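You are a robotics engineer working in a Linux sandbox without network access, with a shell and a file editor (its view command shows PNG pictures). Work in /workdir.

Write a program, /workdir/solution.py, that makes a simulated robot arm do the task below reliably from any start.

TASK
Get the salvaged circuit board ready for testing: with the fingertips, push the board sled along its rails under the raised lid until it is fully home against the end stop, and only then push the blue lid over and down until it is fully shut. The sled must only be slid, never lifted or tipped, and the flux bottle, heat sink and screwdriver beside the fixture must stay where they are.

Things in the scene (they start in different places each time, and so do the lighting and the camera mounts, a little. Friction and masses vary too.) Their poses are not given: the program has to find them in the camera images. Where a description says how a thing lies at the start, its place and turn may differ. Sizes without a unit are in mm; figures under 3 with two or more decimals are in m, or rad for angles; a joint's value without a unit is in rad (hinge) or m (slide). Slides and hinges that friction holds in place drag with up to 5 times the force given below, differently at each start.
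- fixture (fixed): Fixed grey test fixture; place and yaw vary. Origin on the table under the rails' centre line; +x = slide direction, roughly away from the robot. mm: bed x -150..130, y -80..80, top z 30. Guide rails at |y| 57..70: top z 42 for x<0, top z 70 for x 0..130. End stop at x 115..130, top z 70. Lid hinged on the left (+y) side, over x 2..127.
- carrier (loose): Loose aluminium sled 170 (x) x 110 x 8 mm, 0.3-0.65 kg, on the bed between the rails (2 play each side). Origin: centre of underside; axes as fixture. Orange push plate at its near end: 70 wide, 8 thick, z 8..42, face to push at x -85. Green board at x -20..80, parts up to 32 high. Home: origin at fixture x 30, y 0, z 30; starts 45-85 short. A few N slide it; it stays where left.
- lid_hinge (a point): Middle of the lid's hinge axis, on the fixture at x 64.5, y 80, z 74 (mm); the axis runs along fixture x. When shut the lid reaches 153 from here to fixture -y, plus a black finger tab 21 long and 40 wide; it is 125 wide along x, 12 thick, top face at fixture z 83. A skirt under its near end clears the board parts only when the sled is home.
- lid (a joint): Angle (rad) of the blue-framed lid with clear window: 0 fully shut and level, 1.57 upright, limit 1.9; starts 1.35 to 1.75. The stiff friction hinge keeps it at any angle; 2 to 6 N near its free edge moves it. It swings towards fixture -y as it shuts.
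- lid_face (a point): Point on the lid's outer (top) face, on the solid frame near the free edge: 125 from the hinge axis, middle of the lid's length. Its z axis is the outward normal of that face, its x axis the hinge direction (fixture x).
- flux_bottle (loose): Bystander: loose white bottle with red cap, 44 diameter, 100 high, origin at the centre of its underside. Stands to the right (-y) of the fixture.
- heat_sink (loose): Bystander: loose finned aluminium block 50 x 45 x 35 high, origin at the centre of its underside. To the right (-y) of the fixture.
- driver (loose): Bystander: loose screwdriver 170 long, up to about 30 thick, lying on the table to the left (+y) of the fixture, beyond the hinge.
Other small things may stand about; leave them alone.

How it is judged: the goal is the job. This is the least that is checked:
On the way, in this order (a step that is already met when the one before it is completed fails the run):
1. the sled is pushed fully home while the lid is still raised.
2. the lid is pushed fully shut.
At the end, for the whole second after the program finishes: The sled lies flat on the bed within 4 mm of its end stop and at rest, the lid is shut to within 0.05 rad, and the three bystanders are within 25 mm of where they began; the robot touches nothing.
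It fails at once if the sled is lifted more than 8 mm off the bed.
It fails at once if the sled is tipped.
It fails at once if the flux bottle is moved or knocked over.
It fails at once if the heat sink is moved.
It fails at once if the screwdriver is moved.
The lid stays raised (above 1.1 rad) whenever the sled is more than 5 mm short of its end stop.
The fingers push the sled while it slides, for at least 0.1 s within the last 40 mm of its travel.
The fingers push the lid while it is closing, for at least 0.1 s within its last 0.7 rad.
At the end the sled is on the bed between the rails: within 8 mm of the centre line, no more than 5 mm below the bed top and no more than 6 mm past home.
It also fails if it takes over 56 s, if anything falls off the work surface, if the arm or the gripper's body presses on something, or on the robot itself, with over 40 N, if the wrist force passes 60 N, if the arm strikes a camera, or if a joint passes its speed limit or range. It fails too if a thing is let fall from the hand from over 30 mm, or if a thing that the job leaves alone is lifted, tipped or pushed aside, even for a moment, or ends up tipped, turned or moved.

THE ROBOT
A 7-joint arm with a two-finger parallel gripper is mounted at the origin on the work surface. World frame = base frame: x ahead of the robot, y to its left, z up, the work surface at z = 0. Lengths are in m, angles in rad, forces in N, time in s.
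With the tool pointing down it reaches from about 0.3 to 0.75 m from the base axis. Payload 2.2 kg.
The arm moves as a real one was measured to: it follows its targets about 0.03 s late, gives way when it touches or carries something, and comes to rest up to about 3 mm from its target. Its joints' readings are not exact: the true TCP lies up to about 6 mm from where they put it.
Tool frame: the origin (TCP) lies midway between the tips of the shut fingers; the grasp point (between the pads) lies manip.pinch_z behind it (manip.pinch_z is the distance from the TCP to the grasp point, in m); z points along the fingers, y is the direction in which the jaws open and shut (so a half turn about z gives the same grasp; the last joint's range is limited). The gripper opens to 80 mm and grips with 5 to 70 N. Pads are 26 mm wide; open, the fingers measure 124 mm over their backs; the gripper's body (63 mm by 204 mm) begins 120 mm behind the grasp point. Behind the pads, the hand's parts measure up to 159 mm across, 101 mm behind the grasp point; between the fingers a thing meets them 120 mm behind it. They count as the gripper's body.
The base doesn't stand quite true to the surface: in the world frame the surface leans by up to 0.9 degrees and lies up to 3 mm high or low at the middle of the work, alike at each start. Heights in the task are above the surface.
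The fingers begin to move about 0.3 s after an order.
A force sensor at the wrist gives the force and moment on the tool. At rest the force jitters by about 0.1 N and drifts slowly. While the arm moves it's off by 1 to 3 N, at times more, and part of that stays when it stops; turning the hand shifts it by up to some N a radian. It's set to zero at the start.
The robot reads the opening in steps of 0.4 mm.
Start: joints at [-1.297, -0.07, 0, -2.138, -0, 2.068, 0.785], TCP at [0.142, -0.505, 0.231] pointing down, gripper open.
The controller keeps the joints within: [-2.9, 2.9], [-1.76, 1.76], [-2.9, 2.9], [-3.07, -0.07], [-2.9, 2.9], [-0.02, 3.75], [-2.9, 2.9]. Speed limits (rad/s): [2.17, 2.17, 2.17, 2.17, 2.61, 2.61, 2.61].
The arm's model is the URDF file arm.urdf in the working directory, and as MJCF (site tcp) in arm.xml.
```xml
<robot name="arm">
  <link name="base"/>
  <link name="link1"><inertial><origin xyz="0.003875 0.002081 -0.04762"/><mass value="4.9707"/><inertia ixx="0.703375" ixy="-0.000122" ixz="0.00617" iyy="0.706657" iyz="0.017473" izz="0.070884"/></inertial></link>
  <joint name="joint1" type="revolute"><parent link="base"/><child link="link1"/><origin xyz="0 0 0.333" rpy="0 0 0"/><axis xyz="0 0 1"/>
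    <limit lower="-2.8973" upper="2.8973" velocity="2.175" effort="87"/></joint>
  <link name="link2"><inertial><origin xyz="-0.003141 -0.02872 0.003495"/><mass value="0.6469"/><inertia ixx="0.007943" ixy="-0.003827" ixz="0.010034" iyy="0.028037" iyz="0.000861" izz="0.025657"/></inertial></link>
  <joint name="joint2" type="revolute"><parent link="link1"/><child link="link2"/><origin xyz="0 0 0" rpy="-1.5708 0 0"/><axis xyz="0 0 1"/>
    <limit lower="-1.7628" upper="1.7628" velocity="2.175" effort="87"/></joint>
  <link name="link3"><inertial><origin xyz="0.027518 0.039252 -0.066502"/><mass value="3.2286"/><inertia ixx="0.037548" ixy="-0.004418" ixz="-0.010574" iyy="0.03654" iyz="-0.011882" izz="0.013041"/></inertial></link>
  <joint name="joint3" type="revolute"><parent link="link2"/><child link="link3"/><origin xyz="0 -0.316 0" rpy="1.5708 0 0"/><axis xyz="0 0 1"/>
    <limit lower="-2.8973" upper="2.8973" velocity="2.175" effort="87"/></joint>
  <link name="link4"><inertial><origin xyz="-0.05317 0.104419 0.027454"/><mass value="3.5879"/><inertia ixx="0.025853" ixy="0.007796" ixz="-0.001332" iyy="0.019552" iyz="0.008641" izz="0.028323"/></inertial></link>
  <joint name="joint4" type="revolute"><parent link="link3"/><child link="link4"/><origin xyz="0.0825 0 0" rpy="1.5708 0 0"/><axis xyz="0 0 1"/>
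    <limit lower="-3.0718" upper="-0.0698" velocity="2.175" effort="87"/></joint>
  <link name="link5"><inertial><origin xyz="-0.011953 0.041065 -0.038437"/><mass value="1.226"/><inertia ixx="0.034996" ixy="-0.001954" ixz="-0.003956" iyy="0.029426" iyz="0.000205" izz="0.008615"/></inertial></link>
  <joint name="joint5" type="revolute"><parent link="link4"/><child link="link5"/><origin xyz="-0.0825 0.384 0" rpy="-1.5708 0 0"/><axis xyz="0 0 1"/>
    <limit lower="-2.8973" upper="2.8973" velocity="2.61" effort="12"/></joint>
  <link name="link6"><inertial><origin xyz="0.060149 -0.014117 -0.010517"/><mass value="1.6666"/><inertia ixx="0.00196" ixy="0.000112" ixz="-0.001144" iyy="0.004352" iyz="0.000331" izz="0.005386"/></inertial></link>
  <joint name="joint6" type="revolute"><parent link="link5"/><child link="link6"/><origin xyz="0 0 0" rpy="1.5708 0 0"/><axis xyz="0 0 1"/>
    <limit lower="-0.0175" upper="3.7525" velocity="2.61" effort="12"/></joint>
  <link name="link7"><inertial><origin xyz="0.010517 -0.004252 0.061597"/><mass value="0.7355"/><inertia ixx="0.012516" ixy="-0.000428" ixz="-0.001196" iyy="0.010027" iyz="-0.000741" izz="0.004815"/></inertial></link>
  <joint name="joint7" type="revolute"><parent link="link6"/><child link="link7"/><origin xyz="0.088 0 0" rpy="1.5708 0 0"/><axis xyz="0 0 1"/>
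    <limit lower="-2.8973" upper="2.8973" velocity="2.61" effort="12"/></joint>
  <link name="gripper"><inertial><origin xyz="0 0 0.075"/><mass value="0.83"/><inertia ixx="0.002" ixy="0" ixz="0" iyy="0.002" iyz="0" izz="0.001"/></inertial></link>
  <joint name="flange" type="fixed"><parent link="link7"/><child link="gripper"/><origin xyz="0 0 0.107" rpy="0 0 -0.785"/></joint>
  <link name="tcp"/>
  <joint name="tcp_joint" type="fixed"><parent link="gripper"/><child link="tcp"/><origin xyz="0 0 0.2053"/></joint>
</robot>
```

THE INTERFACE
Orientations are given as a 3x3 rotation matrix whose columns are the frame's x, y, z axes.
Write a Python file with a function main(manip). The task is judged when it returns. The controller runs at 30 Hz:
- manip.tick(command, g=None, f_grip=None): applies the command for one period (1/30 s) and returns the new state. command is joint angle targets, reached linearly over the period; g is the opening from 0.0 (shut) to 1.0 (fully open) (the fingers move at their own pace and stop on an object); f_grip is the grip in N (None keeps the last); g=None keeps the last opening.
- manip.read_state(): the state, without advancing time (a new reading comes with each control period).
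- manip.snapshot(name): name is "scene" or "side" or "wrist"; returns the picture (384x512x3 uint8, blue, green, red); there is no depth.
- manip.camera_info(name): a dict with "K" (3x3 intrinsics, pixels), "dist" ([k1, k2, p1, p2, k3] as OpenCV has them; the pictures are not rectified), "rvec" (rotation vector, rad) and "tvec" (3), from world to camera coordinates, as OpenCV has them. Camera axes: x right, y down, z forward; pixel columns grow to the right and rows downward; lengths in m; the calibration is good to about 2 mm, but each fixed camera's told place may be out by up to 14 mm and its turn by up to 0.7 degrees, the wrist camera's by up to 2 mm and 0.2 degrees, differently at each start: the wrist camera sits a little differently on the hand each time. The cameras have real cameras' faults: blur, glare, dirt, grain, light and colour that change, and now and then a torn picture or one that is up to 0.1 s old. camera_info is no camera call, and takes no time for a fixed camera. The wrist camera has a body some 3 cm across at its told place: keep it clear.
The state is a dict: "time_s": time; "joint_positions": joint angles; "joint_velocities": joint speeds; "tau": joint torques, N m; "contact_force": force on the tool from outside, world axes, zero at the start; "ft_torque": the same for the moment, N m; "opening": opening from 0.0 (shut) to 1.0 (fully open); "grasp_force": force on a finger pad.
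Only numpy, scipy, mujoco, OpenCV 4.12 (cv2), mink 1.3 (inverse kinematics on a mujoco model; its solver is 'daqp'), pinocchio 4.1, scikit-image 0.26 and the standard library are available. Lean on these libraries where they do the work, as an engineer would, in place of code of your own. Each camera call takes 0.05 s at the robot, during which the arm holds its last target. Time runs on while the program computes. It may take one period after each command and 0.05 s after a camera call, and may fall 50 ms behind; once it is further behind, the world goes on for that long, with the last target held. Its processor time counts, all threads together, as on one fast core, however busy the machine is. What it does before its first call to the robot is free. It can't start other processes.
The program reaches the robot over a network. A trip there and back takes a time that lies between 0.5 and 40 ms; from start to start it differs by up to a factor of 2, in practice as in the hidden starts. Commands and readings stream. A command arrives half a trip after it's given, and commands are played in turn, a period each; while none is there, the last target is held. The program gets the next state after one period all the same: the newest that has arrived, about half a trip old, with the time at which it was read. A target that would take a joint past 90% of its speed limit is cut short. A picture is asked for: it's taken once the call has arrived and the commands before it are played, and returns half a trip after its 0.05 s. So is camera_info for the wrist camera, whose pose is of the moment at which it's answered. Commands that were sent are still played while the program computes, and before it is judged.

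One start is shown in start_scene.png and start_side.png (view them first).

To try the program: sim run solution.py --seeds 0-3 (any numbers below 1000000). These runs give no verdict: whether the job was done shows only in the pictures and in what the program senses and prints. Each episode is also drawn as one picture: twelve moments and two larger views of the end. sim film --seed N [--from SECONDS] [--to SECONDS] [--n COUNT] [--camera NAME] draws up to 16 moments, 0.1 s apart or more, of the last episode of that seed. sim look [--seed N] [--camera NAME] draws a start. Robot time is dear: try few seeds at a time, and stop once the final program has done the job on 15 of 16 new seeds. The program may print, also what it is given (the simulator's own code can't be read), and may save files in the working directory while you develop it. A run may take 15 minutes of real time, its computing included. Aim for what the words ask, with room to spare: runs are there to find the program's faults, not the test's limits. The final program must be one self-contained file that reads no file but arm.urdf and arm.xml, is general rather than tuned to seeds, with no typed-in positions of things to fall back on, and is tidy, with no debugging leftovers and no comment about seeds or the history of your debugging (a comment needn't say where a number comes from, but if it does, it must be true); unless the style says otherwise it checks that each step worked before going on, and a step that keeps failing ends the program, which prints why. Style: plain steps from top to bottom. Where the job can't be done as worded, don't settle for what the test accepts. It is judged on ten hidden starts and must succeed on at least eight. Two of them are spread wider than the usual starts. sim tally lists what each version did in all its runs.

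View /workdir/start_scene.png

View /workdir/start_side.png

```bash
cd /workdir; ls -la; cat arm.xml; sim --help; nproc
```

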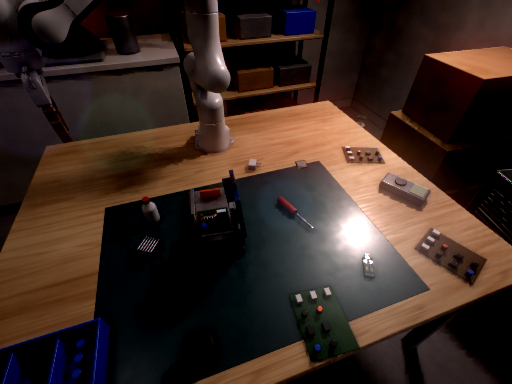

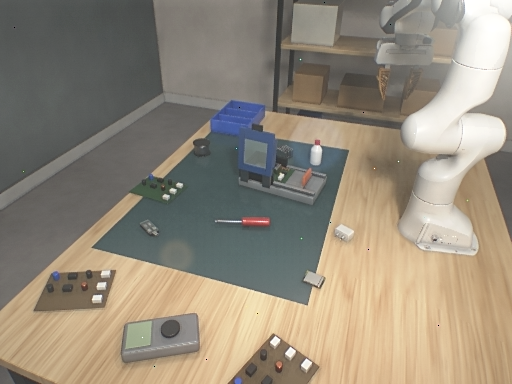

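```text
total 464
drwxr-xr-x  3 agent agent   4096 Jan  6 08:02 .
drwxr-xr-x 23 root  root    4096 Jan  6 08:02 ..
-rw-r--r--  1 agent agent   3568 Jan  1  1970 arm.urdf
-rw-r--r--  1 agent agent   2538 Jan  1  1970 arm.xml
drwxr-xr-x  2 agent agent   4096 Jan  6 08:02 pics
-rw-r--r--  1 agent agent 197545 Jan  1  1970 start_scene.png
-rw-r--r--  1 agent agent 250525 Jan  1  1970 start_side.png
<mujoco model="arm">
  <compiler angle="radian" eulerseq="XYZ"/>
  <worldbody>
    <body name="link1" pos="0 0 0.333" euler="0 0 0">
      <joint name="joint1" axis="0 0 1" range="-2.8973 2.8973" armature="0.123"/>
      <inertial pos="0.003875 0.002081 -0.04762" mass="4.9707" fullinertia="0.703375 0.706657 0.070884 -0.000122 0.00617 0.017473"/>
      <body name="link2" pos="0 0 0" euler="-1.5708 0 0">
        <joint name="joint2" axis="0 0 1" range="-1.7628 1.7628" armature="0.0255"/>
        <inertial pos="-0.003141 -0.02872 0.003495" mass="0.6469" fullinertia="0.007943 0.028037 0.025657 -0.003827 0.010034 0.000861"/>
        <body name="link3" pos="0 -0.316 0" euler="1.5708 0 0">
          <joint name="joint3" axis="0 0 1" range="-2.8973 2.8973" armature="0.111"/>
          <inertial pos="0.027518 0.039252 -0.066502" mass="3.2286" fullinertia="0.037548 0.03654 0.013041 -0.004418 -0.010574 -0.011882"/>
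          <body name="link4" pos="0.0825 0 0" euler="1.5708 0 0">
            <joint name="joint4" axis="0 0 1" range="-3.0718 -0.0698" armature="0.152"/>
            <inertial pos="-0.05317 0.104419 0.027454" mass="3.5879" fullinertia="0.025853 0.019552 0.028323 0.007796 -0.001332 0.008641"/>
            <body name="link5" pos="-0.0825 0.384 0" euler="-1.5708 0 0">
              <joint name="joint5" axis="0 0 1" range="-2.8973 2.8973" armature="0.0913"/>
              <inertial pos="-0.011953 0.041065 -0.038437" mass="1.226" fullinertia="0.034996 0.029426 0.008615 -0.001954 -0.003956 0.000205"/>
              <body name="link6" pos="0 0 0" euler="1.5708 0 0">
                <joint name="joint6" axis="0 0 1" range="-0.0175 3.7525" armature="0.111"/>
                <inertial pos="0.060149 -0.014117 -0.010517" mass="1.6666" fullinertia="0.00196 0.004352 0.005386 0.000112 -0.001144 0.000331"/>
                <body name="link7" pos="0.088 0 0" euler="1.5708 0 0">
                  <joint name="joint7" axis="0 0 1" range="-2.8973 2.8973" armature="0.0353"/>
                  <inertial pos="0.010517 -0.004252 0.061597" mass="0.7355" fullinertia="0.012516 0.010027 0.004815 -0.000428 -0.001196 -0.000741"/>
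                  <body name="gripper" pos="0 0 0.107" euler="0 0 -0.785">
                    <inertial pos="0 0 0.075" mass="0.83" diaginertia="0.002 0.002 0.001"/>
                    <site name="tcp" pos="0 0 0.2053"/>
                  </body>
                </body>
              </body>
            </body>
          </body>
        </body>
      </body>
    </body>
  </worldbody>
</mujoco>usage: sim [-h] {run,look,film,tally} ...

positional arguments:
  {run,look,film,tally}

options:
  -h, --help            show this help message and exit
4
```

```bash
cd /workdir; sim run -h; sim look -h; sim film -h; sim tally; for s in 0 1 2; do sim look --seed $s; done; sim look --seed 0 --camera wrist; ls pics
```

```text
usage: sim run [-h] [--seeds SEEDS] [--film] program

positional arguments:
  program

options:
  -h, --help     show this help message and exit
  --seeds SEEDS
  --film
usage: sim look [-h] [--seed SEED] [--camera CAMERA]

options:
  -h, --help       show this help message and exit
  --seed SEED
  --camera CAMERA
usage: sim film [-h] [--seed SEED] [--from START] [--to STOP] [--n N]
                [--camera CAMERA]

options:
  -h, --help       show this help message and exit
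  --seed SEED
  --from START
  --to STOP
  --n N
  --camera CAMERA
no runs yet
picture: /workdir/pics/look_1.png
picture: /workdir/pics/look_2.png
picture: /workdir/pics/look_3.png
picture: /workdir/pics/look_4.png
look_1.png
look_2.png
look_3.png
look_4.png
```

View /workdir/pics/look_1.png

View /workdir/pics/look_2.png

View /workdir/pics/look_3.png

View /workdir/pics/look_4.png

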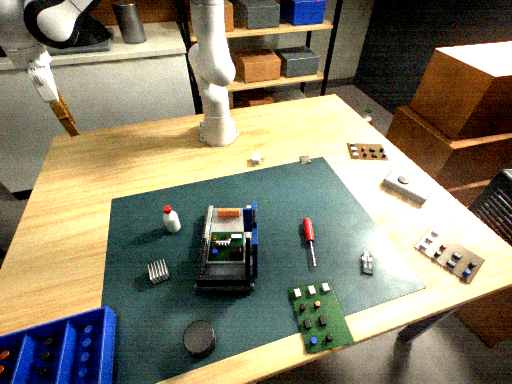

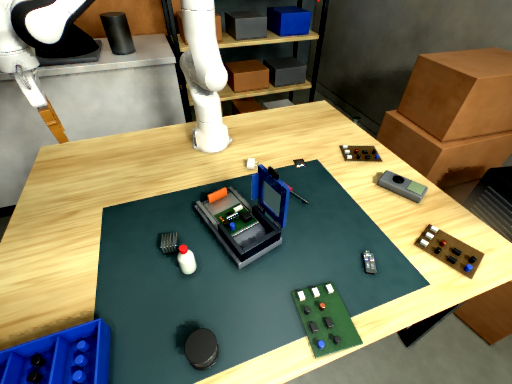

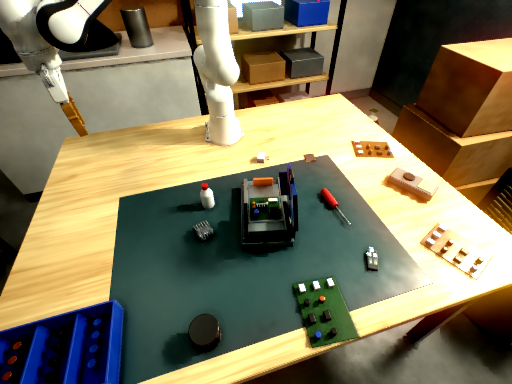

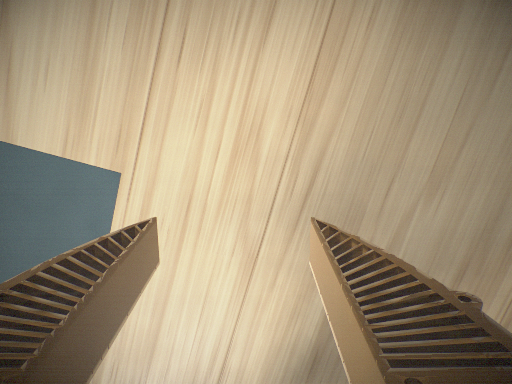

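```bash
cd /workdir; mkdir -p dev data; cat > dev/probe.py <<'E'
import numpy as np, mujoco, cv2, pickle, time, os
from scipy.spatial.transform import Rotation as Rot
np.set_printoptions(precision=4,suppress=True)
M=mujoco.MjModel.from_xml_path('arm.xml'); D=mujoco.MjData(M)
def fk(q):
    D.qpos[:]=q; mujoco.mj_kinematics(M,D); mujoco.mj_comPos(M,D)
    return D.site_xpos[0].copy(), D.site_xmat[0].reshape(3,3).copy()
def ik(p,R,q):
    q=np.array(q,float); J=np.zeros((6,7))
    for i in range(200):
        pp,RR=fk(q); e=np.r_[p-pp,Rot.from_matrix(R@RR.T).as_rotvec()]
        if np.linalg.norm(e)<1e-5: break
        mujoco.mj_jacSite(M,D,J[:3],J[3:],0)
        dq=J.T@np.linalg.solve(J@J.T+1e-4*np.eye(6),e); q+=dq*min(1,0.2/abs(dq).max())
    return q
def main(manip):
    s=manip.read_state(); print(s, manip.pinch_z, [a for a in dir(manip) if a[0]!='_'])
    q=np.array(s['joint_positions']); p,R=fk(q); print(p,R)
    out=[]
    def snap(n):
        im=manip.snapshot(n); ci=manip.camera_info(n); s=manip.read_state()
        out.append((n,im,ci,s)); return ci
    for n in ['scene','side','wrist']:
        ci=snap(n); Rc=cv2.Rodrigues(np.array(ci['rvec']))[0]; c=-Rc.T@np.array(ci['tvec']); print(n,ci,c)
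    print('cam in tool',R.T@(c-p),R.T@Rc.T)
    def go(q1,T):
        nonlocal q
        n=int(T*30)
        for i in range(1,n+1):
            t=i/n; manip.tick(q+(q1-q)*(10*t**3-15*t**4+6*t**5),g=0.0)
        q=q1
        for i in range(10): s=manip.tick(q)
        print(s['time_s'],s['contact_force'],fk(s['joint_positions'])[0]-fk(q)[0])
    R0=np.diag([1.,-1,-1])
    qh=np.array([0,-0.07,0,-2.138,0,2.068,0.785])
    for p,T in [([.45,0,.36],3),([.55,0,.33],1.5),([.45,0.12,.33],1.5),([.45,-0.12,.33],1.5)]:
        go(ik(np.array(p),R0,qh),T); snap('wrist')
    snap('side');snap('scene')
    pickle.dump(out,open('data/probe_%d.pkl'%len(os.listdir('data')),'wb'))
E
sim run dev/probe.py --seeds 0; ls data pics
```

```text
seed 0: ran (10.95 s, 0.05 s of it while the program computed)
  peaks (forces smoothed over 0.04 s; joint_speed as a share of its limit): {'wrist_N': 1.34, 'joint_speed': 0.38}
  printed:
    {'time_s': 0.0, 'joint_positions': array([-1.297 , -0.0709,  0.    , -2.1399,  0.    ,  2.0677,  0.785 ]), 'joint_velocities': array([-0.0012, -0.0011, -0.0011,  0.0001,  0.0006,  0.0022,  0.0003]), 'tau': array([ -0.0149, -28.3787,  -0.0668,  23.2463,   0.5498,   2.5949,
            -0.0716]), 'contact_force': array([0., 0., 0.]), 'ft_torque': array([-0.0045, -0.0029, -0.0067]), 'grasp_force': 0.0, 'opening': 0.9982608695652174} 0.0189 ['Unreachable', 'camera_info', 'pinch_z', 'read_state', 'snapshot', 'tick']
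    [ 0.1418 -0.5047  0.2306] [[ 0.2704 -0.9627 -0.0004]
     [-0.9627 -0.2704  0.0013]
     [-0.0013 -0.     -1.    ]]
    scene {'K': array([[263.6089,   0.    , 255.5   ],
           [  0.    , 263.6089, 191.5   ],
           [  0.    ,   0.    ,   1.    ]]), 'dist': array([-0.0091,  0.0116,  0.    ,  0.    ,  0.    ]), 'rvec': array([ 1.9742,  1.4441, -0.5941]), 'tvec': array([-0.1719, -0.2379,  1.2512])} [ 1.0523 -0.1542  0.7214]
    side {'K': array([[393.6 ,   0.  , 255.58],
           [  0.  , 393.6 , 167.1 ],
           [  0.  ,   0.  ,   1.  ]]), 'dist': array([ 0.16, -0.22,  0.  ,  0.  ,  0.  ]), 'rvec': array([ 0.4023, -2.5645,  1.5198]), 'tvec': array([0.4949, 0.1873, 1.2282])} [0.1981 1.0917 0.7466]
    wrist {'K': array([[370.968,   0.   , 256.236],
           [  0.   , 371.016, 191.884],
           [  0.   ,   0.   ,   1.   ]]), 'dist': array([ 0.0069, -0.0556, -0.0003,  0.0001,  0.0377]), 'rvec': array([-0.4222,  3.0577,  0.3723]), 'tvec': array([-0.0135,  0.4765,  0.5461])} [ 0.1476 -0.5751  0.4158]
    cam in tool [ 0.0691  0.0134 -0.1853] [[ 0.0005 -0.9711 -0.2386]
     [ 1.      0.0006 -0.0004]
     [ 0.0005 -0.2386  0.9711]]
    3.6083 [-1.9742 -0.8616 -0.0934] [ 0.0006 -0.0006 -0.0014]
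    5.5417 [-1.8796 -1.0135 -0.0675] [-0.0008 -0.0004 -0.0008]
    7.475 [-1.6011 -0.7478 -0.2001] [-0.     -0.0009 -0.0003]
    9.4083 [-2.0106 -0.8261 -0.064 ] [-0.0001  0.0006 -0.0003]
seed 0 drawn, picture: /workdir/pics/film_1_0.png
1 run
data:
probe_0.pkl

pics:
film_1_0.png
look_1.png
look_2.png
look_3.png
look_4.png
```

```bash
cd /workdir; cat > dev/show.py <<'E'
import pickle,sys,cv2,numpy as np
o=pickle.load(open(sys.argv[1],'rb')); idx=[int(a) for a in sys.argv[2:]]
ims=[cv2.resize(o[i][1],None,fx=1.75,fy=1.75,interpolation=cv2.INTER_CUBIC) for i in idx]
if len(ims)%2: ims.append(ims[0]*0)
cv2.imwrite('pics/v.png',np.vstack([np.hstack(ims[i:i+2]) for i in range(0,len(ims),2)]))
E
python dev/show.py data/probe_0.pkl 3 4 5 6 7 8
```

View /workdir/pics/v.png

View /workdir/pics/film_1_0.png

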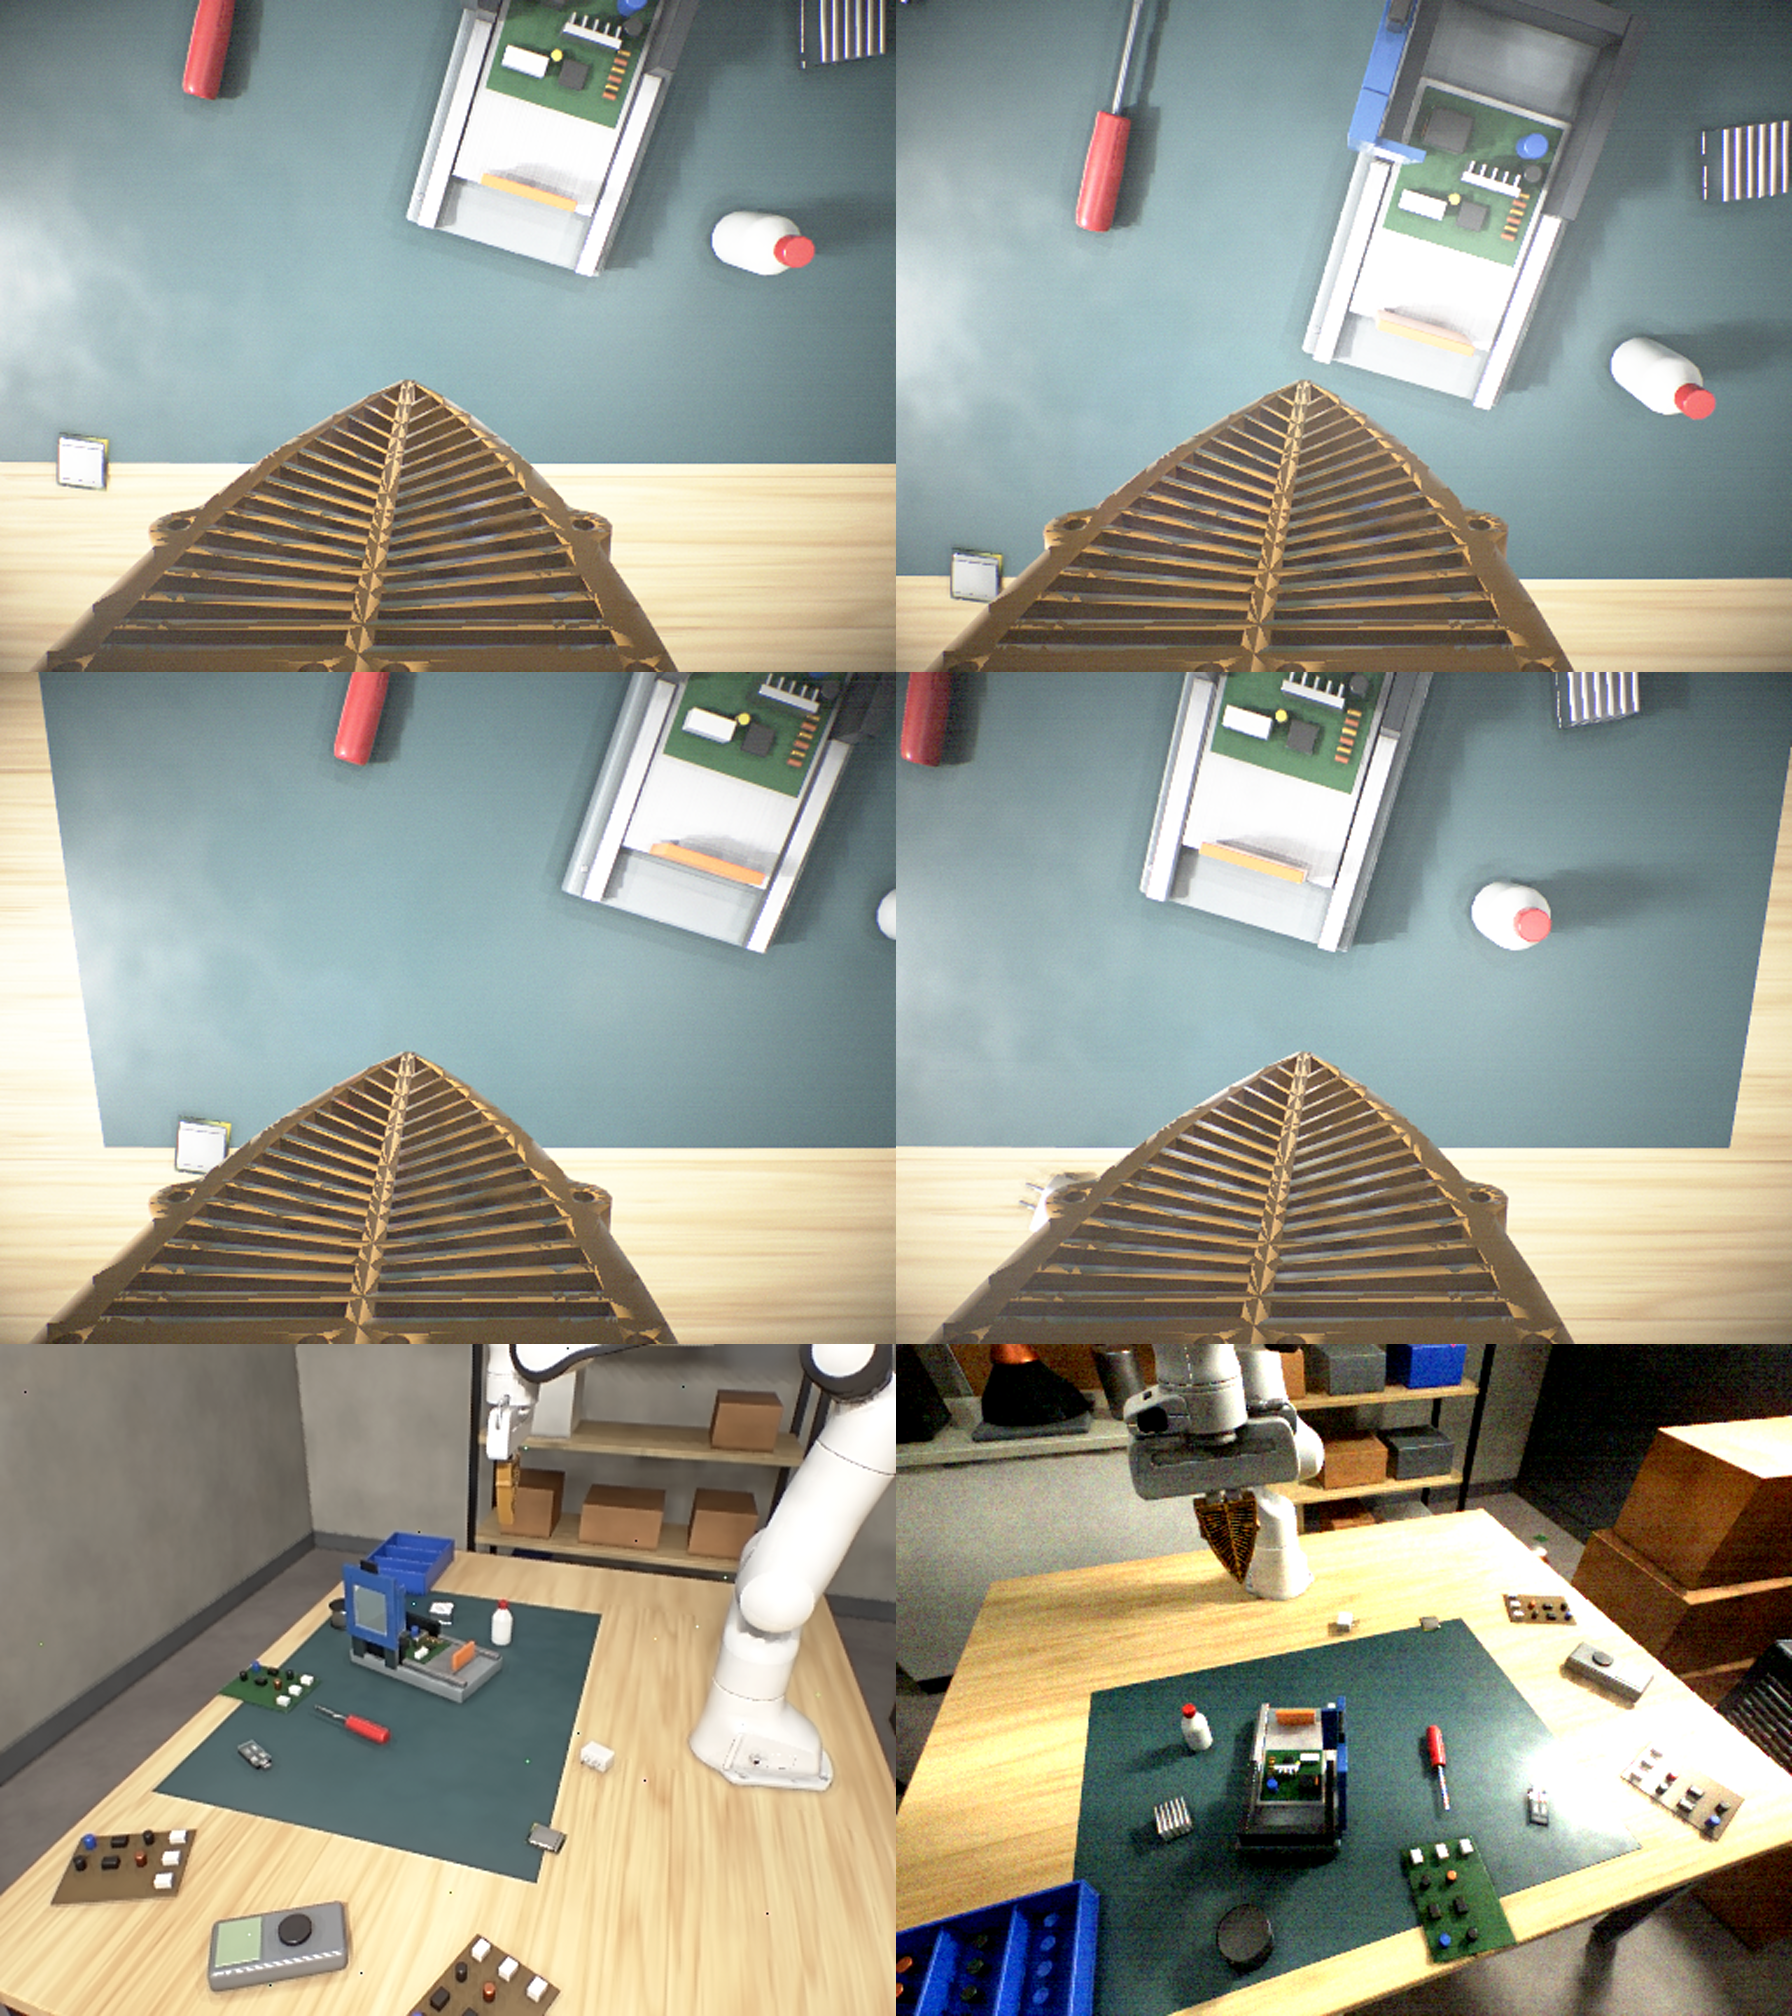

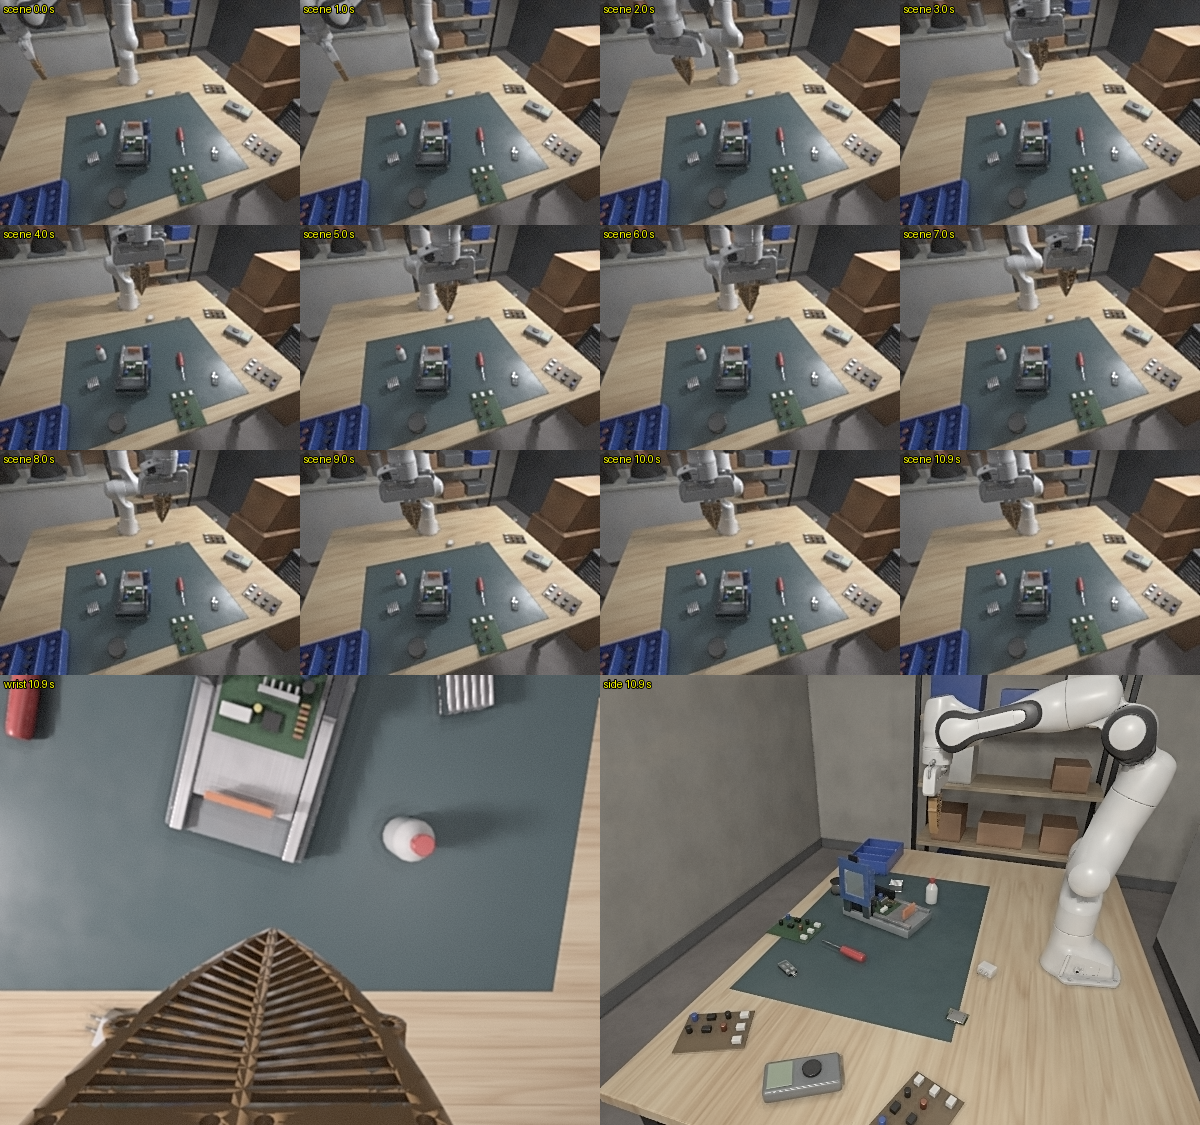

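```bash
cd /workdir; for s in $(seq 3 18); do sim look --seed $s --camera side >/dev/null; done; python -c "
import cv2,numpy as np
ims=[cv2.imread('pics/look_%d.png'%i) for i in range(5,21)]
cv2.imwrite('pics/v.png',np.vstack([np.hstack(ims[i:i+4]) for i in range(0,16,4)]))"
```

View /workdir/pics/v.png

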